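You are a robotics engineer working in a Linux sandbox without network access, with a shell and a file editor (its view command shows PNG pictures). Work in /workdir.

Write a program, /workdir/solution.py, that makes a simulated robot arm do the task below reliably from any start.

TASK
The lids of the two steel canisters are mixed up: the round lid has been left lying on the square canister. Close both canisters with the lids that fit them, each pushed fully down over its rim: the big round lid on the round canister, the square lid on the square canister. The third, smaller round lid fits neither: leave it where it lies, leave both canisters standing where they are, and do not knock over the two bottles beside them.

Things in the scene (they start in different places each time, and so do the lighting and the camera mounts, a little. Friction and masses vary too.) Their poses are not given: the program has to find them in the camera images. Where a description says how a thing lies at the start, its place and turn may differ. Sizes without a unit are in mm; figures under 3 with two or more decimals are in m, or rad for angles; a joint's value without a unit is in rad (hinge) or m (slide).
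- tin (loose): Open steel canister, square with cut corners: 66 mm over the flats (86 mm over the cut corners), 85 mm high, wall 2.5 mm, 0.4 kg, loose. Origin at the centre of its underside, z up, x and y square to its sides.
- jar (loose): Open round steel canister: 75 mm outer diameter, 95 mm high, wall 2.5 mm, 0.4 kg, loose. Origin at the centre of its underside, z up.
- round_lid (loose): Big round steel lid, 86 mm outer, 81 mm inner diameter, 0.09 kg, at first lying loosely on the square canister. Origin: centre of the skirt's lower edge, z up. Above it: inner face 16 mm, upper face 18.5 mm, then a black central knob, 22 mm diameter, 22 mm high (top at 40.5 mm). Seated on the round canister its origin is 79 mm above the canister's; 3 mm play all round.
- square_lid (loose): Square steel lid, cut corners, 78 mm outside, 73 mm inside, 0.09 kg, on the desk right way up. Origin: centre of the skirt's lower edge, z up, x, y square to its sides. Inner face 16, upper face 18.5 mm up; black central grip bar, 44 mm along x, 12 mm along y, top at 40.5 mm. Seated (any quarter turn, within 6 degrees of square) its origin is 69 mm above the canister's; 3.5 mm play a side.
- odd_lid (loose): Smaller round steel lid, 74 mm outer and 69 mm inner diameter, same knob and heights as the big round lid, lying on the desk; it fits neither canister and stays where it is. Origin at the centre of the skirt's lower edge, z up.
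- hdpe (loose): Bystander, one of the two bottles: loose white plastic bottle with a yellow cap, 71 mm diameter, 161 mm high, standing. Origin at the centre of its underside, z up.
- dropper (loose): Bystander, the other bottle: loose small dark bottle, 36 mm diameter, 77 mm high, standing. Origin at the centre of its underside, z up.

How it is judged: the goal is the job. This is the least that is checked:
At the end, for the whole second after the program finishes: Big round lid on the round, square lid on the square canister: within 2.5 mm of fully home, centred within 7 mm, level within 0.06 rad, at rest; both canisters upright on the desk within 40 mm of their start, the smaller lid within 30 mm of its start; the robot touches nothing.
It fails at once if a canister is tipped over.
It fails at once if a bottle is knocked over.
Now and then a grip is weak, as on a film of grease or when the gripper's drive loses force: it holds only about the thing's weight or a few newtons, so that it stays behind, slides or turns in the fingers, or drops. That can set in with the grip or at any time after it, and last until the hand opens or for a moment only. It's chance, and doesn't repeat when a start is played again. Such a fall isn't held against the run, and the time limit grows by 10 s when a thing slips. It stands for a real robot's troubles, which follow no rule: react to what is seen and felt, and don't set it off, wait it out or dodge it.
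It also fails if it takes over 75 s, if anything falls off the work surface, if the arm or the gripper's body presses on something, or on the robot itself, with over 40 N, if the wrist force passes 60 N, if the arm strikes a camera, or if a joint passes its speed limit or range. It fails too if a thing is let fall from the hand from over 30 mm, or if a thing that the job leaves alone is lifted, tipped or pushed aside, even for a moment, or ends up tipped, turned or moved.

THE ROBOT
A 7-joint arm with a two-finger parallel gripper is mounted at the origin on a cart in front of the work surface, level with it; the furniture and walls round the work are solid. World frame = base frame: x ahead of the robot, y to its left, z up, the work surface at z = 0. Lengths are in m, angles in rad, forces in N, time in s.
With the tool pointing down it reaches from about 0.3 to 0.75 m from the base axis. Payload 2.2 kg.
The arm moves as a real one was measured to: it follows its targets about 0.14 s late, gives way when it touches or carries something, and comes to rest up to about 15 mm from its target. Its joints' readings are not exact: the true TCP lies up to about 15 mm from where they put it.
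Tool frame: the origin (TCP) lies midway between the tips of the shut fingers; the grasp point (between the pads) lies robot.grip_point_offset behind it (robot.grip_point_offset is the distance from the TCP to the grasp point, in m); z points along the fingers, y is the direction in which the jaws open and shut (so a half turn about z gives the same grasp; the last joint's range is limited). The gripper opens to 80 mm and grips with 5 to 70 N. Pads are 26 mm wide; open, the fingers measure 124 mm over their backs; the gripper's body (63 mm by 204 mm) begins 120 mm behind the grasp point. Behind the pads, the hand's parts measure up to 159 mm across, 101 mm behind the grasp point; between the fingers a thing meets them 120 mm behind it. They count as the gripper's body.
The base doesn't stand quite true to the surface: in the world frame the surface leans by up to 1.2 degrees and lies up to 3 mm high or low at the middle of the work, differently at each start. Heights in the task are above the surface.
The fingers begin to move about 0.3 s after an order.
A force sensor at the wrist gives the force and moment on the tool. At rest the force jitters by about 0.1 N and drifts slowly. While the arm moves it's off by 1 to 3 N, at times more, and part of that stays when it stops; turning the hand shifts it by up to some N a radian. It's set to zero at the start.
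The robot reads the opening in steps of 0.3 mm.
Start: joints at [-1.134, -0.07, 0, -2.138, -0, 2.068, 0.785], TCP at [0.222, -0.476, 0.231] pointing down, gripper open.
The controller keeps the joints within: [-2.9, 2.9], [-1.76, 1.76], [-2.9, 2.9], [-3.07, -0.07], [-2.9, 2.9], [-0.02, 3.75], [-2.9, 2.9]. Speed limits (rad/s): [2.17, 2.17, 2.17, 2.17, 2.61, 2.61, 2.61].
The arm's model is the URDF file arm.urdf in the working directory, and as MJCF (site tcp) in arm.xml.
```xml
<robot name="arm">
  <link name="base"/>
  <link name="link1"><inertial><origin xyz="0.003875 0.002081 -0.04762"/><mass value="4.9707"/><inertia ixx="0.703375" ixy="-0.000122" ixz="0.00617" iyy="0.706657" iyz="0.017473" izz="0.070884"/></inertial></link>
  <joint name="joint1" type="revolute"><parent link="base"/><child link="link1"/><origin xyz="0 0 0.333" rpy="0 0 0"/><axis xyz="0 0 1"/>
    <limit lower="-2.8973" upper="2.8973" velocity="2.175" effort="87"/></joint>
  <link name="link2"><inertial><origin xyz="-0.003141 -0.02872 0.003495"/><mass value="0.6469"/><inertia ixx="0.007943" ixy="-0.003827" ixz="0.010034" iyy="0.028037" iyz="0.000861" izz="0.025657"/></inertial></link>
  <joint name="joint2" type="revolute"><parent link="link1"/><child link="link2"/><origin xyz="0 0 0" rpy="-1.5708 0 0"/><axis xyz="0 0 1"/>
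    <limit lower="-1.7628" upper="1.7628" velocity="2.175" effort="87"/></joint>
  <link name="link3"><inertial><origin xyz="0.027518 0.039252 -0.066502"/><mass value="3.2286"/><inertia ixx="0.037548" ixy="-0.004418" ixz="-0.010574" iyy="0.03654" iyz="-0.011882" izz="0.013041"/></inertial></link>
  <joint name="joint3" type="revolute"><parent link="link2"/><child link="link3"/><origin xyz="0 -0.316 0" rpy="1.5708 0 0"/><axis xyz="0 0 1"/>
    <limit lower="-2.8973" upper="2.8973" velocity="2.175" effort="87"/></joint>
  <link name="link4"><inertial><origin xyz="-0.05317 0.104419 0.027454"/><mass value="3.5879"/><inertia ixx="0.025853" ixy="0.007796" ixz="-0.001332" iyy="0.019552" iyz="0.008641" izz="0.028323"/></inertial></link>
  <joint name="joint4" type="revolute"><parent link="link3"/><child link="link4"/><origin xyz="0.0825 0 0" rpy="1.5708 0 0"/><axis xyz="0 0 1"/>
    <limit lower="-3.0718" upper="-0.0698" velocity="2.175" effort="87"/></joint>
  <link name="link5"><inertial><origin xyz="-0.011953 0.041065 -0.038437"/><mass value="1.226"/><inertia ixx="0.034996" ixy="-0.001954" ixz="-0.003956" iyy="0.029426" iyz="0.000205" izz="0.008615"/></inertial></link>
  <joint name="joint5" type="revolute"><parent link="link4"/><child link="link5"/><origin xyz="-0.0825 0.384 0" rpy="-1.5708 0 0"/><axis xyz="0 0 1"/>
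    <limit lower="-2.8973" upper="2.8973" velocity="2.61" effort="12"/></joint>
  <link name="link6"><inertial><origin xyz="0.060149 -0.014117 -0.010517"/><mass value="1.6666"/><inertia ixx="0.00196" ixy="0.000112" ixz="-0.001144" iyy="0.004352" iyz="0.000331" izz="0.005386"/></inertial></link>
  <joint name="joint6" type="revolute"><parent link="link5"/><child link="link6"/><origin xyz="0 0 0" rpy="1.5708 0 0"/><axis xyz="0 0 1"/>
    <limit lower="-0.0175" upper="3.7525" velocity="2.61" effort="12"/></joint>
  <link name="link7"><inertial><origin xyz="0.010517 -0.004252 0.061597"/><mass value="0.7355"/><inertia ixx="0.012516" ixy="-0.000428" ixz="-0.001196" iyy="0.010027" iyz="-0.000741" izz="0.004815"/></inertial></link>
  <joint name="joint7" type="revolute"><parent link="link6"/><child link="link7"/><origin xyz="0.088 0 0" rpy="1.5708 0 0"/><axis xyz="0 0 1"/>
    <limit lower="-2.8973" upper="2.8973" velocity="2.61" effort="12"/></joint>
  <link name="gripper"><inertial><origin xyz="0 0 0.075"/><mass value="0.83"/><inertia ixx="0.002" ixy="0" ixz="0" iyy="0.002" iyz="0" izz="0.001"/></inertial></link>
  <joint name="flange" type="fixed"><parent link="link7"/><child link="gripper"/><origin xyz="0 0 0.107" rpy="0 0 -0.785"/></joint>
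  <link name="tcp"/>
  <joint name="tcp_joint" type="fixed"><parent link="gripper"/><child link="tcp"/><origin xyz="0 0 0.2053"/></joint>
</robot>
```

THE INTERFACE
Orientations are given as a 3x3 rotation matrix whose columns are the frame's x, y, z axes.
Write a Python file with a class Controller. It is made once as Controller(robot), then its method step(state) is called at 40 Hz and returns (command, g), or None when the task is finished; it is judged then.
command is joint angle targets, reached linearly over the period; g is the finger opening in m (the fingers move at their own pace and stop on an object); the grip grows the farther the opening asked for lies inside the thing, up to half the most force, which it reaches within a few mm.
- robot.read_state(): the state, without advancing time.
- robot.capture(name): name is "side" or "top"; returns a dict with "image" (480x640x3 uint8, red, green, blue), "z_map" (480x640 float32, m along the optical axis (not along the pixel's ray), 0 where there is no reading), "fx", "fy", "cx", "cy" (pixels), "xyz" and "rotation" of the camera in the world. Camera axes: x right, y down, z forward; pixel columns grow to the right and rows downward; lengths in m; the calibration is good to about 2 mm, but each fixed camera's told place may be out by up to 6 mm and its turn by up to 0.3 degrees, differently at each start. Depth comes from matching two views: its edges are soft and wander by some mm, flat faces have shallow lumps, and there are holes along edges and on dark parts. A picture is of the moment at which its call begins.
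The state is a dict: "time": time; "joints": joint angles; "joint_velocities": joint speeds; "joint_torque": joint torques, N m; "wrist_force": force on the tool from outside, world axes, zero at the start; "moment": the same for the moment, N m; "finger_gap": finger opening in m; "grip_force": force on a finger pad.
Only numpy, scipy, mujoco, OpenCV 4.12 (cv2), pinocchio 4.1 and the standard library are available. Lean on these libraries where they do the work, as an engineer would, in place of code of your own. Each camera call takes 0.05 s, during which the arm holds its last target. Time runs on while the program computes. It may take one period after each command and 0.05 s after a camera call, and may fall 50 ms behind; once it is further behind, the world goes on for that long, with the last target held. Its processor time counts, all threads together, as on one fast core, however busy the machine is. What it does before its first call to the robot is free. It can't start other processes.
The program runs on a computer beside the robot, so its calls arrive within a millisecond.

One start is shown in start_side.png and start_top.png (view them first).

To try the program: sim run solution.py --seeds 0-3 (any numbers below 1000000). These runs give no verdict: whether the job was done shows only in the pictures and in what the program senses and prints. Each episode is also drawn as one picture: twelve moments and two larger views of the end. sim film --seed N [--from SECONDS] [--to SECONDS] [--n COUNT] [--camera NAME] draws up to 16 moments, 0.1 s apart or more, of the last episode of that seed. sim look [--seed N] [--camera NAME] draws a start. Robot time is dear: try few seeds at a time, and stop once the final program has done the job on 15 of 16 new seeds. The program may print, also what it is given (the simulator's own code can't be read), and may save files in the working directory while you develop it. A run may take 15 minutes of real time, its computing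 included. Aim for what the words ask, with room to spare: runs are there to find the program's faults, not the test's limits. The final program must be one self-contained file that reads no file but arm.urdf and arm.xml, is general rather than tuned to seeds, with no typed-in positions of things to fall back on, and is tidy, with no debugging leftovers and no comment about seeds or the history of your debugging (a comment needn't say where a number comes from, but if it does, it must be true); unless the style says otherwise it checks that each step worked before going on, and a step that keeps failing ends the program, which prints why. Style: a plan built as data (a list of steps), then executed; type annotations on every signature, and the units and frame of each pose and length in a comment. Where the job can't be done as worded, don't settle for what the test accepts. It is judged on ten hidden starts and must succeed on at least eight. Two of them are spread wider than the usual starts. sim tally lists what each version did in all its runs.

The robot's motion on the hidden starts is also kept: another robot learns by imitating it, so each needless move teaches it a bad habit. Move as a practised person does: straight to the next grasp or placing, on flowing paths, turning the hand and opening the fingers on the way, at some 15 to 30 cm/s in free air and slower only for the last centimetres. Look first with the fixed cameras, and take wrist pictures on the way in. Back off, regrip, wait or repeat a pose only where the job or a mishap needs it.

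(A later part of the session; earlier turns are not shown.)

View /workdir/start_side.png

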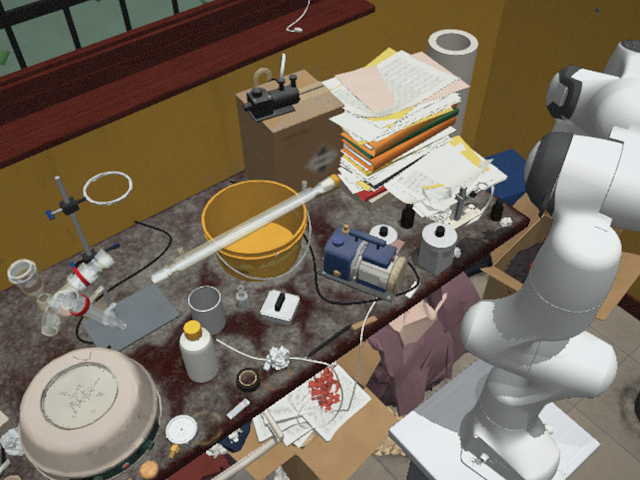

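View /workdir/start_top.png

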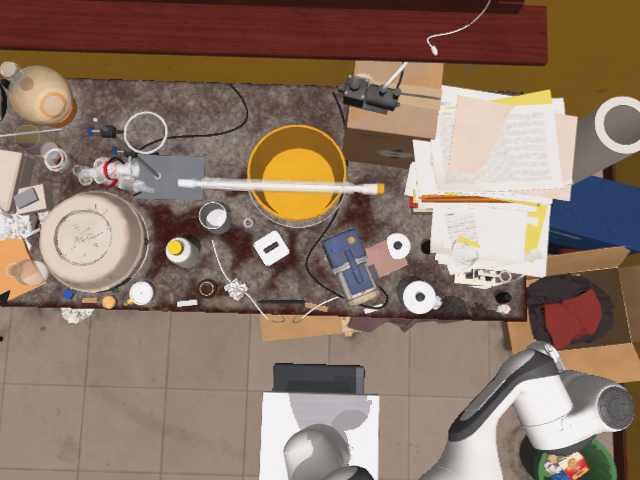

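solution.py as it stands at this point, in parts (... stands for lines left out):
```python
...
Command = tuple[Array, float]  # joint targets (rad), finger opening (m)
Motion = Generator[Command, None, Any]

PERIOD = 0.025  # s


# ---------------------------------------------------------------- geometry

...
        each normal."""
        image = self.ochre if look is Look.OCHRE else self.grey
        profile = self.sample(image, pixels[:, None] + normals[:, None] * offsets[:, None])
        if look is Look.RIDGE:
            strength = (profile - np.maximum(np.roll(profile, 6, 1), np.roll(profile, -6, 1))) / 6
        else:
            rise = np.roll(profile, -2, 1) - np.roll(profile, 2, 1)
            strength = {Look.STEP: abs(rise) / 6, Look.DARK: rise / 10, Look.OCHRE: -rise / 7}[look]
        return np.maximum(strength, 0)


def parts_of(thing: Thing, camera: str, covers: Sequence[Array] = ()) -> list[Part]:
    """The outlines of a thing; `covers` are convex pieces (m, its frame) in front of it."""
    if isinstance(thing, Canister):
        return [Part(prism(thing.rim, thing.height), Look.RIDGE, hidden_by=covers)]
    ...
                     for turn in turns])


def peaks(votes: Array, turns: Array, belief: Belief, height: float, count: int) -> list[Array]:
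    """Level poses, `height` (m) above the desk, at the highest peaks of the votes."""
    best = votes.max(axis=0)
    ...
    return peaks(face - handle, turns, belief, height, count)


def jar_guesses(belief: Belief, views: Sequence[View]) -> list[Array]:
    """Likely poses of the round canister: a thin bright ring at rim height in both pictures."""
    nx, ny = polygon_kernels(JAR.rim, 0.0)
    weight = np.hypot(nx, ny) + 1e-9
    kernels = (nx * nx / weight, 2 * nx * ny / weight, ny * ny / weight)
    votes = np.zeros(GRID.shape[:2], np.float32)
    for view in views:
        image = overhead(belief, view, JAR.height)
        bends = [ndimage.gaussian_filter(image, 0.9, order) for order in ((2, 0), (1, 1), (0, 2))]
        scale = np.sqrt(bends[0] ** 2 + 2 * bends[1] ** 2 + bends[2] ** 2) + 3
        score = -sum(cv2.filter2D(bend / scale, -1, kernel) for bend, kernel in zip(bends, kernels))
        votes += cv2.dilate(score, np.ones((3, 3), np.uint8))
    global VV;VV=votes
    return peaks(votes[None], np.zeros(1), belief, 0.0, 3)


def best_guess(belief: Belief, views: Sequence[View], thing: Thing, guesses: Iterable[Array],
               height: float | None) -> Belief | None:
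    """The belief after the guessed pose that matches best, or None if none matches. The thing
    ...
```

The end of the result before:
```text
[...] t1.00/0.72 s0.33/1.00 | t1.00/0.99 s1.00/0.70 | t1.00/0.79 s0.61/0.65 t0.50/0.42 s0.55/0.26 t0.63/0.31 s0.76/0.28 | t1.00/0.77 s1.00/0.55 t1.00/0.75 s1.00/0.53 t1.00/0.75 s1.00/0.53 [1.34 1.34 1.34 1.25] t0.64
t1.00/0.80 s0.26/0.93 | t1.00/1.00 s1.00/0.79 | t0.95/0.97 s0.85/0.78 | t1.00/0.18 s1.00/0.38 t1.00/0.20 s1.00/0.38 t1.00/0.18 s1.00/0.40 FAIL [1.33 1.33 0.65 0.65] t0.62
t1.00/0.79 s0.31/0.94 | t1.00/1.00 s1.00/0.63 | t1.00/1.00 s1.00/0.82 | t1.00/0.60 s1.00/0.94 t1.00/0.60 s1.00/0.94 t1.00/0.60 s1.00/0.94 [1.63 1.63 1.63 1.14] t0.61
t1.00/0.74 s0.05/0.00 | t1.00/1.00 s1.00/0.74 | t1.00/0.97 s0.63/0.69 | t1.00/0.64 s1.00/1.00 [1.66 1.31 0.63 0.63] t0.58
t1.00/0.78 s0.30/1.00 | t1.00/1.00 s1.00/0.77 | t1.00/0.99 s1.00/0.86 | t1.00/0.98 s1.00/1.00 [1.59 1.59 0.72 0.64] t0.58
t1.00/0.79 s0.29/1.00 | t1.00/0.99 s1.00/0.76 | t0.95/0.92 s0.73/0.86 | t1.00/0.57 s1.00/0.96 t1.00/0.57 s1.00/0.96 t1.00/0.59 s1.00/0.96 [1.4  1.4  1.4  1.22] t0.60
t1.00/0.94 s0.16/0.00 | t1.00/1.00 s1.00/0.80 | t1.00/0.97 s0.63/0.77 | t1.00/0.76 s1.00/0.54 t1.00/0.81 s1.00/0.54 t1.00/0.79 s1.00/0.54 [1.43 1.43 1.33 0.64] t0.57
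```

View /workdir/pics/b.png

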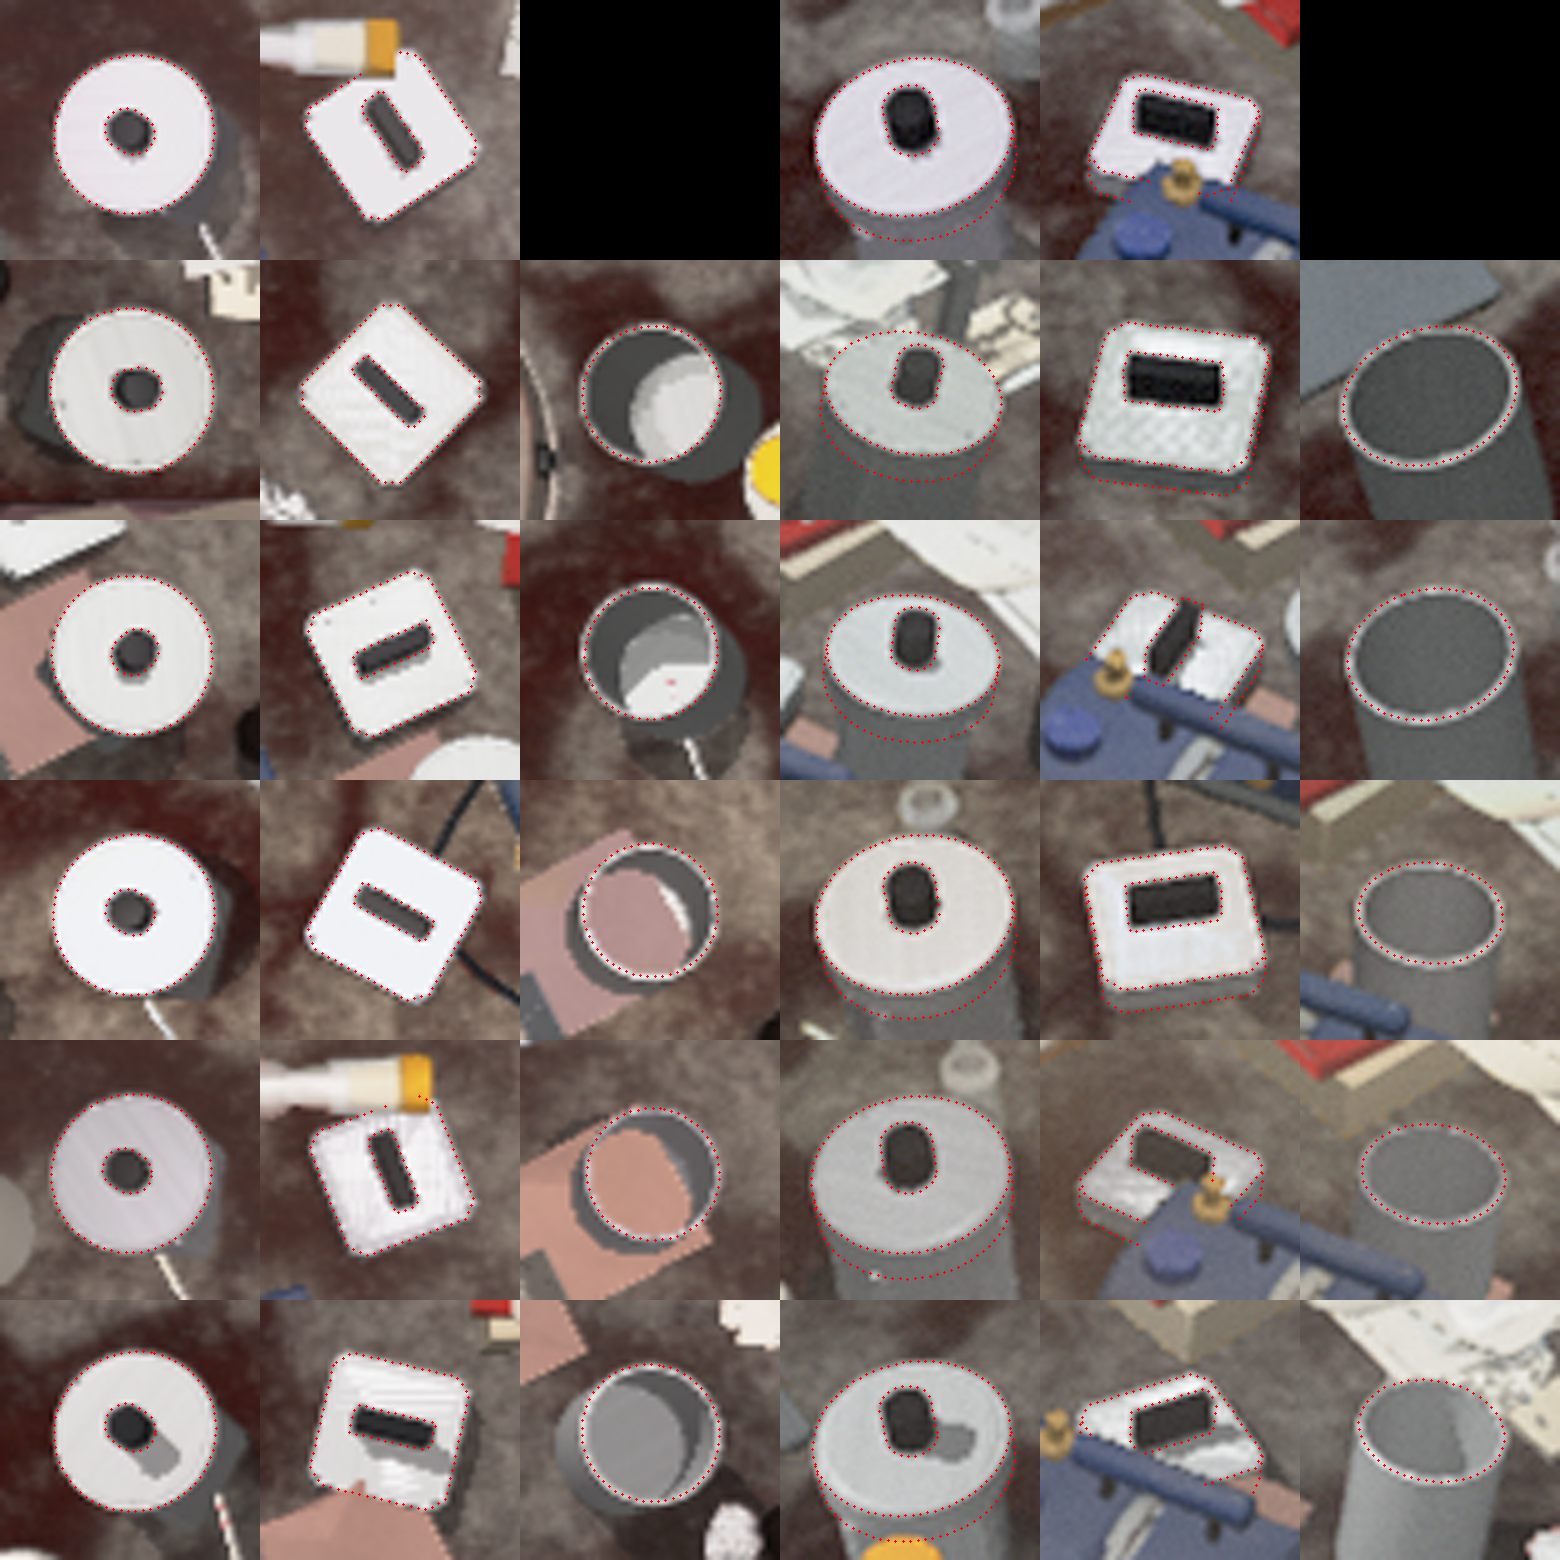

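```bash
cd /workdir; python - <<'E'
s=open('solution.py').read()
s=s.replace("    global VV;VV=votes\n","")
a=s.index('        if look is Look.RIDGE:');b=s.index('def parts_of')
s=s[:a]+'''        rise = np.roll(profile, -2, 1) - np.roll(profile, 2, 1)
        if look is Look.RIDGE:
            return (np.maximum(np.roll(rise, 3, 1), 0) + np.maximum(-np.roll(rise, -3, 1), 0)) / 8
        return np.maximum({Look.STEP: abs(rise) / 6, Look.DARK: rise / 10, Look.OCHRE: -rise / 7}[look], 0)


'''+s[b:]
s=s.replace("votes += cv2.dilate(score, np.ones((3, 3), np.uint8))","votes += (score + cv2.dilate(score, np.ones((3, 3), np.uint8))) / 2")
s=s.replace("return peaks(votes[None], np.zeros(1), belief, 0.0, 3)","return peaks(votes[None], np.zeros(1), belief, 0.0, 1)")
s+='''

def tin_guesses(belief: Belief, views: Sequence[View], under: Array) -> list[Array]:
    """The likeliest pose of the square canister near world xy `under` (m), from its rim."""
    turns = np.radians(np.arange(0, 90, 7.5))
    i, j = np.rint((under - WORK_LOW) / CELL).astype(int)
    window = np.s_[max(i - 32, 0):i + 33, max(j - 32, 0):j + 33]
    votes = np.zeros((len(turns), *GRID.shape[:2]), np.float32)
    for view in views:
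        image = overhead(belief, view, TIN.height)[window]
        votes[:, window[0], window[1]] += bright_line(image, TIN.rim, turns)
    votes[:, np.linalg.norm(GRID - under, axis=-1) > 0.025] = 0
    return peaks(votes, turns, belief, 0.0, 1)


def fallen_guesses(belief: Belief, top: View, lid: Lid) -> list[Array]:
    """Poses to try for a lid that lies at any height and may lean."""
    cloud = apply(belief.camera(belief.x, top), top.cloud())
    eye, guesses = belief.camera(belief.x, top)[:3, 3], []
    for height in (0.0, 0.08, 0.15):
        face = lid_guesses(belief, top, lid, height, 1)[0] @ pose((0, 0, LID_FACE))
        u, v = top.project(apply(inverse(belief.camera(belief.x, top)), face[:3, 3])).astype(int)
        patch = np.s_[max(v - 9, 0):v + 10, max(u - 9, 0):u + 10]
        heights = cloud[patch][top.depth[patch] > 0, 2]
        if len(heights) == 0:
            continue
        face[:3, 3] += (eye - face[:3, 3]) * (np.median(heights) - 0.004 - face[2, 3]) / (eye[2] - face[2, 3])
        if all(np.linalg.norm(face[:3, 3] - other[:3, 3]) > 0.015 for other in guesses):
            guesses.append(face)
    leans = [(0, 0, 0)] + [(0.3 * np.cos(a), 0.3 * np.sin(a), 0) for a in np.radians(np.arange(0, 360, 45))]
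    return [face @ pose(turn=lean) @ pose((0, 0, -LID_FACE)) for lean in leans for face in guesses]


# ---------------------------------------------------------------- obstacles and paths

class Obstacles:
    """Height map of what stands on the desk, for judging how much room the hand has."""

    REACHES = np.array([0, 2, 4, 7, 10, 14])  # cells: sideways distances that are tested

    def __init__(self, belief: Belief, top: View) -> None:
        camera = belief.camera(belief.x, top)
        usable = cv2.erode((top.depth > 0).astype(np.uint8), np.ones((2, 2), np.uint8))
        for point in apply(inverse(camera), belief.arm.skeleton(top.joints)):
            cv2.circle(usable, top.project(point).astype(int), int(0.14 * top.focal[0] / point[2]), 0, -1)
        cloud = top.cloud() * (cv2.medianBlur(top.depth, 3) / np.maximum(top.depth, 1e-6))[..., None]
        points = apply(camera, cloud[usable > 0])
        points = points[np.all((points[:, :2] > WORK_LOW) & (points[:, :2] < WORK_HIGH), axis=1)]
        clutter = np.full(GRID.shape[:2], -0.1, np.float32)
        np.maximum.at(clutter, self.cells(points), points[:, 2])
        self.clutter = cv2.morphologyEx(clutter, cv2.MORPH_CLOSE, np.ones((3, 3), np.uint8))  # m, world z
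        for lid in (ROUND_LID, SQUARE_LID):
            origin = belief.where(lid)[:3, 3]
            own = self.around(origin, 0.062) & (self.clutter < origin[2] + LID_TOP + 0.01)
            self.clutter[own] = origin[2]
        self.layers = np.zeros(0)

    @staticmethod
    def cells(points: Array) -> tuple[Array, Array]:
        """Grid indices under points (m, world)."""
        index = np.clip(((points[..., :2] - WORK_LOW) / CELL + 0.5).astype(int), 0, np.array(GRID.shape[:2]) - 1)
        return index[..., 0], index[..., 1]

    @staticmethod
    def around(point: Array, radius: float) -> Array:
        """Mask of the cells within `radius` (m) of a point (m, world)."""
        return np.hypot(GRID[..., 0] - point[0], GRID[..., 1] - point[1]) < radius

    def update(self, belief: Belief) -> None:
        """Add the things where they are now believed to stand."""
        heights = self.clutter.copy()
        for thing in belief.anchors.keys() - {belief.carried}:
            origin = belief.where(thing)[:3, 3]
            levels = [(0.04, thing.height)] if isinstance(thing, Canister) else [(0.045, LID_FACE), (0.018, LID_TOP)]
            for radius, height in levels:
                np.maximum(heights, origin[2] + height, out=heights, where=self.around(origin, radius))
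        self.layers = np.dstack([
            cv2.dilate(heights, cv2.getStructuringElement(cv2.MORPH_ELLIPSE, (2 * r + 1, 2 * r + 1)))
            for r in self.REACHES])

    def room(self, points: Array) -> Array:
        """Least distance (m) from each set of points (m, world; sets on the leading axes) to an
        obstacle. It is negative, by up to 1 cm, for points inside one."""
        above = points[..., 2:] - self.layers[self.cells(points)]
        sideways = self.REACHES * CELL
        outside = np.hypot(np.maximum(above, 0), sideways).min(axis=-1)
        return np.where(above[..., 0] < 0, np.maximum(above[..., 0], -0.01), outside).min(axis=-1)


@dataclass
class Route:
    """A TCP path: out along one axis, over the obstacles, in along another."""
    points: Array  # m, world
    turns: Array  # 3x3 orientation at each point

    def arc(self) -> Array:
        """Distance (m) along the path at each point."""
        return np.r_[0, np.cumsum(np.linalg.norm(np.diff(self.points, axis=0), axis=1))]


def bend(start: Array, corner: Array, end: Array, count: int) -> Array:
    """Points (m) of the quadratic Bezier curve that rounds a corner."""
    t = np.linspace(0, 1, count)[:, None]
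    return (1 - t) ** 2 * start + 2 * t * (1 - t) * corner + t ** 2 * end


def arch(start: Array, out: Array, goal: Array, back: Array, level: float,
         rounding: tuple[float, float], count: int) -> Route:
    """Route between two TCP poses. It leaves along `out` and arrives against `back` (m, world:
    the straight stretches), cruises at z = `level` (m), and spends the shares `rounding` of
    the cruise on its two bends."""
    ends = []
    for point, lead in ((start[:3, 3], out), (goal[:3, 3], back)):
        corner = point + lead * (level - point[2]) / lead[2]
        ends.append((point, point + lead, corner))
    (first, risen, up), (last, poised, down) = ends
    top_in, top_out = up + (down - up) * rounding[0], down + (up - down) * rounding[1]
    middle = np.vstack([bend(risen, up, top_in, count), np.linspace(top_in, top_out, count)[1:-1],
                        bend(top_out, down, poised, count)])
    arc = np.r_[0, np.cumsum(np.linalg.norm(np.diff(middle, axis=0), axis=1))]
    share = np.r_[np.zeros(count), smoothstep(arc / max(arc[-1], 1e-9)), np.ones(count)]
    turn = rotation_vector(goal[:3, :3] @ start[:3, :3].T)
    points = np.vstack([np.linspace(first, risen, count + 1)[:-1], middle,
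                        np.linspace(poised, last, count + 1)[1:]])
    return Route(points, Rotation.from_rotvec(share[:, None] * turn).as_matrix() @ start[:3, :3])


def find_route(obstacles: Obstacles, load: Array, start: Array, out: Array, goal: Array,
               back: Array) -> Route:
    """The shortest arch that leaves room around the points `load` (m, tool frame)."""
    wanted, count = 0.025, 9  # m; points on each stretch of a trial route
    lowest = max(start[2, 3] + out[2] * 1.5, goal[2, 3] + back[2] + 0.015)
    best = (np.inf, lowest, (0.5, 0.5))
    for level in lowest + np.arange(0, 0.22, 0.025):
        if best[0] < np.linalg.norm(goal[:3, 3] - start[:3, 3]) + level - lowest:
            break
        for rounding in ((0.5, 0.5), (0.25, 0.7), (0.7, 0.25), (0.25, 0.25), (0.12, 0.4), (0.4, 0.12)):
            route = arch(start, out, goal, back, level, rounding, count)
            free = slice(count, -count)
            room = obstacles.room(load @ route.turns[free].transpose(0, 2, 1) + route.points[free, None])
            travel = np.linalg.norm(route.points[free, None, :2] - route.points[[count, -count - 1], :2], axis=-1)
            allowed = np.minimum(wanted, (room[[0, -1]] - 0.002 + 0.3 * travel).min(axis=1))
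            cost = route.arc()[-1] + 40 * np.maximum(allowed - room, 0).max()
            best = min(best, (cost, level, rounding))
    return arch(start, out, goal, back, best[1], best[2], 60)


def timetable(route: Route, end_speed: Callable[[Array], Array]) -> tuple[list[Array], Array]:
    """TCP poses for each period along a route, and the distance (m) left at each. `end_speed`
    limits the speed (m/s) by the distance left."""
    cruise, acceleration, spin = 0.28, 0.7, 1.4  # m/s, m/s^2, rad/s
    arc = route.arc() + 1e-9 * np.arange(len(route.points))
    angles = Rotation.from_matrix(route.turns @ route.turns[0].T).as_rotvec()
    stations = np.linspace(0, arc[-1], max(30, int(arc[-1] / 0.002)))
    step = stations[1]
    samples = np.column_stack([np.interp(stations, arc, axis) for axis in np.c_[route.points, angles].T])
    rates = np.gradient(ndimage.gaussian_filter1d(samples, 2, axis=0, mode="nearest"), step, axis=0)
    heading = rates[:, :3] / np.maximum(np.linalg.norm(rates[:, :3], axis=1, keepdims=True), 1e-9)
    curvature = np.linalg.norm(np.gradient(heading, step, axis=0), axis=1)
    speeds = np.minimum.reduce([np.minimum(end_speed(arc[-1] - stations), cruise),
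                                np.sqrt(1.0 / (curvature + 1e-9)),
                                spin / (np.linalg.norm(rates[:, 3:], axis=1) + 1e-9)])
    speeds[[0, -1]] = 0
    ramps = 2 * acceleration * abs(stations[:, None] - stations)
    speeds = np.sqrt((speeds ** 2 + ramps).min(axis=1))
    times = np.r_[0, np.cumsum(2 * step / (speeds[1:] + speeds[:-1]))]
    progress = np.interp(np.arange(-2 * PERIOD, times[-1] + 4 * PERIOD, PERIOD), times, stations)
    progress = ndimage.uniform_filter1d(progress, 5, mode="nearest")
    poses = [pose(turn=row[3:]) @ pose() for row in
             np.column_stack([np.interp(progress, stations, axis) for axis in samples.T])]
    for frame, station in zip(poses, progress):
        frame[:3, :3] = frame[:3, :3] @ route.turns[0]
        frame[:3, 3] = [np.interp(station, stations, axis) for axis in samples.T[:3]]
    return poses, arc[-1] - progress


# ---------------------------------------------------------------- the plan

class Mishap(Exception):
    """A step did not work. `remedy` holds the steps to take before trying it again."""

    def __init__(self, why: str, remedy: Sequence[Step] = ()) -> None:
        super().__init__(why)
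        self.remedy = remedy


@dataclass(frozen=True)
class Step:
    action: str  # a method of Controller
    thing: Thing | None = None

    def __str__(self) -> str:
        return f"{self.action} ({self.thing.name})" if self.thing else self.action


PLAN = [
    Step("survey"),
    Step("pick", ROUND_LID),
    Step("seat", ROUND_LID),
    Step("release", ROUND_LID),
    Step("find_tin"),
    Step("pick", SQUARE_LID),
    Step("seat", SQUARE_LID),
    Step("release", SQUARE_LID),
    Step("withdraw"),
    Step("inspect", ROUND_LID),
    Step("inspect", SQUARE_LID),
]
TRIES = 5  # failures of one step that end the program

TIP_HEIGHT = 0.004  # m: fingertips above a lid's upper face when they grip
JAW_PLAY = 0.028  # m: opening beyond the handle's width on the way in
SQUEEZE = 0.01  # m: opening asked for inside the handle's width
OVERSHOOT = 0.008  # m: how far below home a lid is sent, so that it is pushed home
TOUCH, BUMP = 3.5, 12.0  # N: a change of force that means contact when slow, and when fast


@dataclass
class Move:
    """One flowing move to a goal that may be corrected on the way."""
    goal: Callable[[], Array]  # TCP pose as now believed
    out: Array  # m, world: the straight stretch away from the start
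    back: Array  # m, world: the straight stretch before the goal, pointing away from it
    end_speed: Callable[[Array], Array]  # m/s allowed by the distance (m) left
    feel_within: float = 0.0  # m left: from here on a light touch ends the move
    cues: list[tuple[float, Callable[[], None]]] = field(default_factory=list)  # (m left, what to do)


class Controller:
    """Carries out PLAN, one period at a time."""

    def __init__(self, robot: Any) -> None:
        self.robot, self.arm = robot, Arm()
        self.belief = Belief(self.arm)
        self.obstacles: Obstacles | None = None
        self.state: State = {}
        self.reference = np.zeros(7)  # rad: the joint readings wanted now
        self.opening = 0.08  # m: the finger opening asked for
        self.width = 0.0  # m: width of the handle being gripped
        self.tin_near = np.zeros(2)  # m, world xy: where the round lid lay at first
        self.forces: deque[Array] = deque(maxlen=24)  # N, world: the latest wrist forces
        self.script = self.run()

    def step(self, state: State) -> Command | None:
        self.state = state
        self.forces.append(state["wrist_force"])
        return next(self.script, None)

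    def run(self) -> Motion:
        """Do the steps in turn; after a mishap do its remedy and try the step again."""
        self.reference = self.state["joints"]
        steps, failures = deque(PLAN), Counter()
        while steps:
            step = steps.popleft()
            try:
                action = getattr(self, step.action)
                yield from action(step.thing) if step.thing else action()
            except Mishap as mishap:
                failures[step] += 1
                print(f"{self.state['time']:.1f} s, {step}: {mishap}")
                if failures[step] == TRIES:
                    print(f"Giving up: {step} failed {TRIES} times.")
                    return
                steps.extendleft(reversed([*mishap.remedy, step]))
        print(f"Both lids are seated after {self.state['time']:.1f} s.")

    # ------------------------------------------------------------ moving

    def tcp(self) -> Array:
        """True pose of the TCP at the joints wanted now."""
        return self.belief.tool(self.belief.x, self.reference)

    def hold(self) -> Command:
        """Command that keeps the arm where it is."""
        return self.arm.track(self.state, np.tile(self.reference, (4, 1))), self.opening

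    def wait(self, done: Callable[[], bool], limit: float) -> Motion:
        """Keep still until `done`, for at most `limit` (s). Returns whether it came about."""
        deadline = self.state["time"] + limit
        while not done() and self.state["time"] < deadline:
            yield self.hold()
        return done()

    def push(self) -> Array:
        """Force (N, world) that has come onto the tool in the last few periods."""
        forces = np.array(self.forces)
        return forces[-2:].mean(axis=0) - np.median(forces[:-6], axis=0) if len(forces) > 8 else np.zeros(3)

    def lid_lost(self) -> bool:
        """Whether the fingers have closed past the handle of the lid they carried."""
        return self.belief.carried is not None and self.state["finger_gap"] < self.width - 0.004

    def load(self) -> Array:
        """Points (m, tool frame) on the hand and on what it carries."""
        points, lid = hand_points(self.opening + SQUEEZE * bool(self.belief.carried)), self.belief.carried
        if lid is None:
            return points
        skirt = np.vstack([lid.face[::len(lid.face) // 8], [0, 0]])
        return np.vstack([points, apply(self.belief.where(lid), prism(skirt, 0.0))])

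    def travel(self, move: Move, ready: Callable[[], bool] = lambda: True) -> Motion:
        """Plan a move and make it once `ready`. Returns whether it ended on a touch."""
        route = find_route(self.obstacles, self.load(), self.tcp(), move.out, move.goal(), move.back)
        poses, left = timetable(route, move.end_speed)
        offsets, slack = self.belief.x[Belief.JOINTS], pose(-self.belief.x[Belief.SLACK])
        path = [self.reference + offsets]
        for frame, stride in zip(poses[1:], -np.diff(left)):
            path.append(self.arm.solve(slack @ frame, path[-1], 1, unswivel=4 * stride))
        path = np.array(path + [path[-1]] * 3) - offsets
        if np.any(path < self.arm.low + 0.06) or np.any(path > self.arm.high - 0.06):
            raise Mishap("the way there is out of the joints' range", [Step("stand_back")])
        yield self.hold()
        if not (yield from self.wait(ready, 1.5)):
            raise Mishap("the fingers did not open")

        cues = deque(move.cues)
        wanted, shift, rate = np.zeros(7), np.zeros(7), np.zeros(7)  # rad, rad, rad/s: correction
        index, clock, quiet = 0, self.state["time"], 0
        while index < len(left):
            self.reference = path[index] + shift
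            if self.lid_lost():
                yield from self.brake(path[index:] + shift)
                return False
            feeling = left[index] < move.feel_within
            if np.linalg.norm(self.push()) > BUMP or (feeling and self.push()[2] > TOUCH):
                self.reference = self.state["joints"]
                if feeling:
                    return True
                raise Mishap("the hand met something on its way", [Step("stand_back")])
            if cues and left[index] <= cues[0][0] and quiet <= 0:
                cues.popleft()[1]()
                wanted, quiet = self.belief.joints_for(move.goal(), path[-1]) - path[-1], 3
                self.state = self.robot.read_state()
            else:
                ahead = shift + rate * PERIOD * np.arange(4)[:, None]
                yield self.arm.track(self.state, path[index:index + 4] + ahead), self.opening
            for _ in range(min(round((self.state["time"] - clock) / PERIOD), 4)):
                rate += PERIOD * (100 * (wanted - shift) - 18 * rate)
                shift, index, quiet = shift + PERIOD * rate, index + 1, quiet - 1
            clock = self.state["time"]
        return False

    def brake(self, path: Array) -> Motion:
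        """Come smoothly to rest along the coming joint path (rad, one row a period)."""
        progress = np.r_[0, np.cumsum(np.clip(np.linspace(1, -0.25, 20), 0, 1))]
        slowed = np.column_stack([np.interp(progress, np.arange(len(path)), joint) for joint in path.T])
        for index in range(len(slowed) - 3):
            self.reference = slowed[index]
            yield self.arm.track(self.state, slowed[index:index + 4]), self.opening

    def fingers_clear(self) -> bool:
        """Whether the fingers are open far enough to leave a handle."""
        return self.state["finger_gap"] > min(self.width + 0.008, self.opening - 0.002)

    def leaving(self) -> Array:
        """Straight stretch (m, world) that takes the hand, and any lid, clear of where it is."""
        tip = self.tcp()[:3, 3]
        near = [lid for lid in (ROUND_LID, SQUARE_LID) if lid is self.belief.carried
                or lid in self.belief.anchors and np.linalg.norm(self.belief.where(lid)[:3, 3] - tip) < 0.05]
        return np.array([0, 0, 0.022 if near else 1e-4])

    def choose(self, options: Sequence[tuple[Array, float]], points: Array, back: Array) -> int:
        """Index of the best of (TCP pose, extra cost): little turning, and room for `points`
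        (m, tool frame) at the pose and on the straight stretch `back` (m, world) before it."""
        now, costs = self.tcp(), []
        for goal, extra in options:
            turn = rotation_vector(goal[:3, :3] @ now[:3, :3].T)
            swing = np.arctan2(goal[1, 3], goal[0, 3]) - np.arctan2(now[1, 3], now[0, 3])
            last_joint = self.reference[6] + swing - turn[2]
            room = self.obstacles.room(apply(goal, points) + np.linspace(0, 1.5, 5)[:, None, None] * back).min()
            costs.append(extra + 0.15 * abs(turn[2]) + 0.15 * abs(swing - turn[2]) + 100 * max(0.02 - room, 0)
                         + 0.5 * max(abs(last_joint) - 1.3, 0) + 100 * (abs(last_joint) > 2.6 or abs(turn[2]) > 2.9))
        return int(np.argmin(costs))

    # ------------------------------------------------------------ looking

    def look(self, camera: str) -> View:
        """Take a picture and learn from it where the hand is."""
        view = View(self.robot, camera)
        self.belief.see_cap(view)
        if camera == "side":
            self.belief.see_fingers(view)
        return view

    def look_at_carried(self) -> None:
        """Learn from the side camera how the carried lid hangs, also if it has slid or turned."""
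        lid, view = self.belief.carried, self.look("side")
        firm, slipped = self.belief.clone(), self.belief.clone()
        firm.loosen_in_hand([0.0003, 0, 0.0003, 0, 0.005, 0])
        held = firm.see_thing(view, lid, 0.45)
        self.belief = firm
        if held.quality < 0.6:
            slipped.loosen_in_hand([0.002, 0, 0.007, 0, 0.15, 0])
            if slipped.see_thing(view, lid, 0.45, rounds=3).quality > max(held.quality + 0.1, 0.45):
                self.belief = slipped

    def locate(self, views: Sequence[View], thing: Thing, guesses: Iterable[Array], height: float | None) -> bool:
        """Adopt the best of the guessed poses of a thing; see `best_guess`."""
        found = best_guess(self.belief, views, thing, guesses, height)
        self.belief = found or self.belief
        return found is not None

    # ------------------------------------------------------------ the steps

    def survey(self) -> Motion:
        """Find the desk, the wrist, both lids, the round canister and the obstacles."""
        top, side = views = [View(self.robot, name) for name in ("top", "side")]
        self.belief = Belief(self.arm)
        for view in views:
            self.belief.see_desk(view)
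        self.belief.see_cap(top)
        for lid, height in ((ROUND_LID, TIN.height), (SQUARE_LID, 0.0)):
            if not (self.locate(views, lid, lid_guesses(self.belief, top, lid, height, 3), height)
                    or self.locate(views, lid, fallen_guesses(self.belief, top, lid), None)):
                raise Mishap(f"the {lid.name} is not to be seen")
        if not self.locate(views, JAR, jar_guesses(self.belief, views), 0.0):
            raise Mishap(f"the {JAR.name} is not to be seen")
        self.tin_near = self.belief.where(ROUND_LID)[:2, 3]
        self.obstacles = Obstacles(self.belief, top)
        yield self.hold()

    def find_tin(self) -> Motion:
        """Find the rim of the square canister, now that it is uncovered."""
        views = [View(self.robot, name) for name in ("top", "side")]
        if not self.locate(views, TIN, tin_guesses(self.belief, views, self.tin_near), 0.0):
            raise Mishap("its rim is not to be seen", [Step("stand_back")])
        yield self.hold()

    def pick(self, lid: Lid) -> Motion:
        """Go to a lid and grip its handle. The hand leans about its jaws' axis if it needs room."""
        self.obstacles.update(self.belief)
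        self.belief.loosen(Belief.SLACK, [0.0005] * 3)
        grips = [(pose((0, 0, LID_FACE + TIP_HEIGHT + FINGER_HALF_WIDTH * abs(np.sin(lean))), (0, 0, turn))
                  @ pose(turn=(np.pi, 0, 0)) @ pose(turn=(0, lean, 0)), width, abs(lean))
                 for turn, width in lid.grips for lean in (0.0, 0.15, -0.15, 0.3, -0.3)]  # lid frame
        frame, hand = self.belief.where(lid), hand_points(grips[0][1] + JAW_PLAY)
        back = 0.045 * frame[:3, 2]
        grip, width, _ = grips[self.choose([(frame @ grip, 2.5 * lean) for grip, _, lean in grips],
                                           hand[hand[:, 2] < -0.03], back)]
        self.opening = width + JAW_PLAY

        def shut() -> None:
            self.opening = width - SQUEEZE

        move = Move(lambda: self.belief.where(lid) @ grip, self.leaving(), back,
                    lambda left: 0.03 + 1.5 * left, feel_within=0.03,
                    cues=[(0.085, lambda: self.look("top")), (0.06, lambda: self.look("side")),
                          (0.025, lambda: self.look("side")), (0.006, shut)])
        touched = yield from self.travel(move, self.fingers_clear)
        self.width = width
        if touched and (inverse(move.goal()) @ self.tcp())[2, 3] < -0.01:
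            self.opening = width + JAW_PLAY
            raise Mishap("the fingers landed on something", [Step("stand_back"), Step("search", lid)])
        shut()
        gaps: deque[float] = deque(maxlen=3)

        def stopped() -> bool:
            gaps.append(self.state["finger_gap"])
            return len(gaps) == 3 and gaps[-1] < width + 0.008 and np.ptp(gaps) < 0.0004

        yield from self.wait(stopped, 1.5)
        if abs(self.state["finger_gap"] - width) > 0.003:
            self.opening = width + JAW_PLAY
            raise Mishap("the fingers did not close on the handle", [Step("stand_back"), Step("search", lid)])
        self.belief.pinch(lid, self.state["joints"])

    def seat(self, lid: Lid) -> Motion:
        """Carry the gripped lid to its canister and push it down over the rim."""
        self.obstacles.update(self.belief)
        self.belief.loosen(Belief.SLACK, [0.0005] * 3)
        over_rim = np.linalg.norm(self.belief.off_home(lid, self.reference)[:3, 3]) < 0.03

        def goal(turn: float) -> Array:
            return self.belief.home(lid) @ pose((0, 0, -OVERSHOOT), (0, 0, turn)) @ inverse(self.belief.where(lid))

        hand, axis = hand_points(self.width), self.belief.home(lid)[:3, 2]
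        rim = LID_INNER + OVERSHOOT  # m left when the skirt passes the rim
        back = axis * (rim + (0.004 if over_rim else 0.03))
        turns = lid.canister.turns
        if lid is ROUND_LID:
            facing = self.belief.off_home(lid, self.reference)
            turns = turns + np.arctan2(facing[1, 0], facing[0, 0])
        turn = turns[self.choose([(goal(turn), 0.0) for turn in turns], hand[hand[:, 2] < -0.03], back)]
        cues = [(rim + 0.065, lambda: self.look("top")), (rim + 0.045, self.look_at_carried),
                (rim + 0.018, self.look_at_carried)]
        move = Move(lambda: goal(turn), axis * 0.005 if over_rim else self.leaving(), back,
                    lambda left: 0.028 + 1.5 * np.maximum(left - rim - 0.005, 0), rim + 0.02,
                    [] if over_rim else cues)
        touched = yield from self.travel(move)
        if self.lid_lost() or not touched:
            self.belief.hand_over(lid, self.state["joints"])
            self.opening = self.width + JAW_PLAY
            raise Mishap("the lid has left the fingers", [Step("search", lid), Step("pick", lid)])
        joints = self.state["joints"]
        if self.belief.off_home(lid, joints)[2, 3] > LID_INNER / 2:
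            self.after_snag(lid)
            raise Mishap("the lid caught on the rim")

    def after_snag(self, lid: Lid) -> None:
        """With the lid resting on the rim its height is known, so the side view gives its place."""
        view = self.look("side")
        self.belief.loosen(Belief.SLACK, [0.002, 0.002, 0.001])
        self.belief.loosen_in_hand([0.001, 0, 0.002, 0, 0.05, 0])
        self.belief.loosen(Belief.SLOT[lid.canister.name], [0.001, 0.001, 0, 0, 0, 0.02 * (lid is SQUARE_LID)])

        def residual(x: Array) -> Array:
            rim = self.belief.local(x, lid.canister) @ pose((0, 0, lid.canister.height))
            return (inverse(rim) @ self.belief.placed(x, lid, view.joints))[2:3, 3]

        self.belief.constrain(residual, np.array([[0.001 ** 2]]))
        self.belief.see_thing(view, lid, 0.45, rounds=3)

    def release(self, lid: Lid) -> Motion:
        """Open the fingers; the next move waits until they are clear of the handle."""
        self.opening = self.width + JAW_PLAY
        self.belief.hand_over(lid, self.state["joints"])
        yield self.hold()

    def withdraw(self) -> Motion:
        """Lift the open hand straight off."""
        yield from self.rise_to(pose((0, 0, 0.07)) @ self.tcp())

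    def stand_back(self) -> Motion:
        """Take the hand up and towards the base, out of both cameras' way."""
        goal = self.tcp()
        goal[:2, 3] *= 0.32 / np.linalg.norm(goal[:2, 3])
        goal[2, 3] = max(goal[2, 3], 0.26)
        yield from self.rise_to(goal)

    def rise_to(self, goal: Array) -> Motion:
        """Move in free air to a TCP pose no lower than the present one."""
        self.obstacles.update(self.belief)
        move = Move(lambda: goal, self.leaving(), np.zeros(3), lambda left: left + np.inf)
        yield from self.travel(move, lambda: self.belief.carried is not None or self.fingers_clear())

    def search(self, lid: Lid) -> Motion:
        """Find a lid that is not where it was meant to be."""
        top, side = views = [View(self.robot, name) for name in ("top", "side")]
        if not (self.locate(views, lid, lid_guesses(self.belief, top, lid, 0.0, 2), 0.0)
                or self.locate(views, lid, fallen_guesses(self.belief, top, lid), None)):
            raise Mishap("it is not to be seen right way up", [Step("stand_back")])
        yield self.hold()

    def inspect(self, lid: Lid) -> Motion:
        """Check that a lid is seen level and fully home on its canister."""
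        views = [View(self.robot, "side")]
        seated = self.belief.clone()
        home = seated.home(lid)
        facing = inverse(home) @ seated.where(lid)
        seated.assume(lid, home @ pose(turn=(0, 0, np.arctan2(facing[1, 0], facing[0, 0]))),
                      [0.002, 0.002, 0.0005, 0.005, 0.005, 0.05 * (lid is SQUARE_LID)])
        match = seated.see_thing(views[0], lid, 0.45)
        if match.quality < 0.45 or np.linalg.norm(seated.off_home(lid, self.reference)[:2, 3]) > 0.007:
            raise Mishap("it is not seen fully home")
        yield self.hold()
'''
a=s.index('def jar_guesses');b=s.index('def best_guess')
s=s[:a]+'''def jar_guesses(belief: Belief, views: Sequence[View]) -> list[Array]:
    """The likeliest pose of the round canister: a bright ring at rim height in both pictures."""
    turns = np.zeros(1)
    votes = sum(bright_line(overhead(belief, view, JAR.height), JAR.rim, turns) for view in views)
    return peaks(votes, turns, belief, 0.0, 1)


'''+s[b:]
s=s.replace('''def peaks(''','''def bright_line(image: Array, polygon: Array, turns: Iterable[float]) -> Array:
    """For each turn (rad) and cell, from -1 to 1: how far the polygon (m) is a thin bright line,
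    give or take a cell."""
    bends = [ndimage.gaussian_filter(image, 0.9, order) for order in ((2, 0), (1, 1), (0, 2))]
    scale = np.sqrt(bends[0] ** 2 + 2 * bends[1] ** 2 + bends[2] ** 2) + 3
    votes = []
    for turn in turns:
        nx, ny = polygon_kernels(polygon, turn)
        kernels = np.array([nx * nx, 2 * nx * ny, ny * ny]) / (np.hypot(nx, ny) + 1e-9)
        score = -sum(cv2.filter2D(bend / scale, -1, kernel) for bend, kernel in zip(bends, kernels))
        votes.append((score + cv2.dilate(score, np.ones((3, 3), np.uint8))) / 2)
    return np.array(votes)


def peaks(''')
# routes that end without a straight approach
s=s.replace('''        corner = point + lead * (level - point[2]) / lead[2]
''','''        axis = lead / lead[2] if lead[2] > 0 else UP
        corner = point + axis * (level - point[2])
''').replace("PERIOD = 0.025  # s\n","PERIOD = 0.025  # s\nUP = np.array([0.0, 0.0, 1.0])\n")
s=s.replace("goal[2, 3] + back[2] + 0.015)","goal[2, 3] + back[2] * 1.3)").replace("np.array([0, 0, 0.022 if near else 1e-4])","UP * (0.022 if near else 0.0)")
s=s.replace('''    poses = [pose(turn=row[3:]) @ pose() for row in
             np.column_stack([np.interp(progress, stations, axis) for axis in samples.T])]
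    for frame, station in zip(poses, progress):
        frame[:3, :3] = frame[:3, :3] @ route.turns[0]
        frame[:3, 3] = [np.interp(station, stations, axis) for axis in samples.T[:3]]
    return poses, arc[-1] - progress
''','''    rows = np.column_stack([np.interp(progress, stations, axis) for axis in samples.T])
    first = pose(turn=rotation_vector(route.turns[0]))
    return [pose(row[:3], row[3:]) @ first for row in rows], arc[-1] - progress
''')
open('solution.py','w').write(s)
E
sed -i 's/print(np.sort.*end=" ");print(.t%/print('"'"'t%/' tp.py;  OPENBLAS_NUM_THREADS=1 python tp.py | grep '^t' | cut -d'|' -f4
cat > tail.py <<'E'


# ======== dev instrumentation
import pickle as _pk, time as _tm
_C=Controller;_see=Belief.see;_EV=[];_NOW=[0]
def _s(s,v,body,parts,*a,**k):
    p0=body(s.x)[:3,3];m=_see(s,v,body,parts,*a,**k);_EV.append((_NOW[0],v.name,parts[0].look.name,m.visible,m.quality,(body(s.x)[:3,3]-p0)*1e3));return m
Belief.see=_s
class _R:
    def __init__(s,r,c):s.r=r;s.c=c
    def read_state(s):return s.r.read_state()
    def capture(s,n):
        st=s.r.read_state();d=s.r.capture(n);_NOW[0]=st['time'];s.c.pics.append([n,st,d,None]);return d
class Controller(_C):
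    def __init__(s,r):
        s.pics=[];s.log=[];s.marks=[];s.rr=r;super().__init__(_R(r,s))
        for n in('survey','pick','seat','release','find_tin','withdraw','inspect','search','stand_back'):
            def w(*a,n=n,f=getattr(s,n)):
                s.marks.append((s.state['time'],n))
                if n=='release':print('  release: off home',(s.belief.off_home(a[0],s.state['joints'])[:3,3]*1e3).round(1),'push',s.push().round(1))
                yield from f(*a)
            setattr(s,n,w)
        if 'HOOK' in globals():HOOK(s)
    def step(s,st):
        try:c=super().step(st)
        except Exception:
            import traceback;print(traceback.format_exc());c=None
        for p in s.pics:
            if p[3] is None:b=s.belief;p[3]=(b.x.copy(),{t.name:a for t,a in b.anchors.items()},b.carried and b.carried.name)
        if c is not None:s.log.append((st,c,s.reference.copy(),s.belief.tool(s.belief.x,st['joints'])))
        else:
            print('  ',' '.join(f'{n}@{t:.1f}' for t,n in s.marks))
            for n in('top','side'):s.robot.capture(n);s.pics[-1][3]=s.pics[-2][3]
            key='%.4f'%s.pics[0][2]['xyz'][0];print('  log',key)
            _pk.dump((s.log,s.pics,_EV,s.marks),open(f'data/r_{key}.pkl','wb'))
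        return c
E
cat > go.sh <<'E'
cat solution.py tail.py $2 > dev.py; sim run dev.py --seeds $1 | grep -v 'drawn, pic'
E
bash go.sh 0-1
```

```text
 t1.00/0.98 s1.00/1.00 t0.51
 t1.00/0.97 s1.00/0.94 t0.52
 t1.00/0.96 s1.00/1.00 t0.52
 t1.00/0.98 s1.00/1.00 t0.55
 t1.00/0.96 s1.00/1.00 t0.53
 t1.00/0.96 s1.00/0.96 t0.55
 t1.00/0.36 s1.00/0.40 FAIL t0.54
 t1.00/1.00 s1.00/0.98 t0.54
 t1.00/1.00 s1.00/0.98 t0.53
 t1.00/1.00 s1.00/1.00 t0.54
 t1.00/0.95 s1.00/0.98 t0.50
 t1.00/1.00 s1.00/0.85 t0.50
seed 0: stopped at 28.91 s: the program stopped with an error, or used up its computing time (28.91 s, 2.51 s of it while the program computed)
  peaks (forces smoothed over 0.04 s; joint_speed as a share of its limit): {'wrist_N': 2.04, 'joint_speed': 0.43}
  printed:
    Traceback (most recent call last):
      File "/workdir/dev.py", line 1260, in step
        _pk.dump((s.log,s.pics,_EV,s.marks),open(f'data/r_{key}.pkl','wb'))
        ~~~~~~~~^^^^^^^^^^^^^^^^^^^^^^^^^^^^^^^^^^^^^^^^^^^^^^^^^^^^^^^^^^^
    OSError: [Errno 27] File too large
    0.0 s, survey: the round canister is not to be seen
    0.0 s, survey: the round canister is not to be seen
    6.6 s, pick (round lid): the fingers did not close on the handle
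    12.3 s, pick (round lid): the fingers did not close on the handle
    17.8 s, pick (round lid): the fingers did not close on the handle
    23.3 s, pick (round lid): the fingers did not close on the handle
    28.8 s, pick (round lid): the fingers did not close on the handle
    Giving up: pick (round lid) failed 5 times.
       survey@0.0 survey@0.0 survey@0.0 pick@1.9 stand_back@6.6 search@9.0 pick@9.3 stand_back@12.3 search@14.6 pick@14.8 stand_back@17.8 search@20.0 pick@20.3 stand_back@23.3 search@25.5 pick@25.8
      log 0.3666
seed 1: ran (27.97 s, 1.5 s of it while the program computed)
  peaks (forces smoothed over 0.04 s; joint_speed as a share of its limit): {'wrist_N': 1.62, 'joint_speed': 0.43}
  printed:
    4.1 s, pick (round lid): the fingers did not close on the handle
    9.8 s, pick (round lid): the fingers did not close on the handle
    15.3 s, pick (round lid): the fingers did not close on the handle
    20.9 s, pick (round lid): the fingers did not close on the handle
    26.5 s, pick (round lid): the fingers did not close on the handle
    Giving up: pick (round lid) failed 5 times.
       survey@0.0 pick@0.7 stand_back@4.1 search@6.4 pick@6.8 stand_back@9.8 search@12.0 pick@12.3 stand_back@15.3 search@17.6 pick@17.9 stand_back@20.9 search@23.2 pick@23.5
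      log 0.3915
2 run
```

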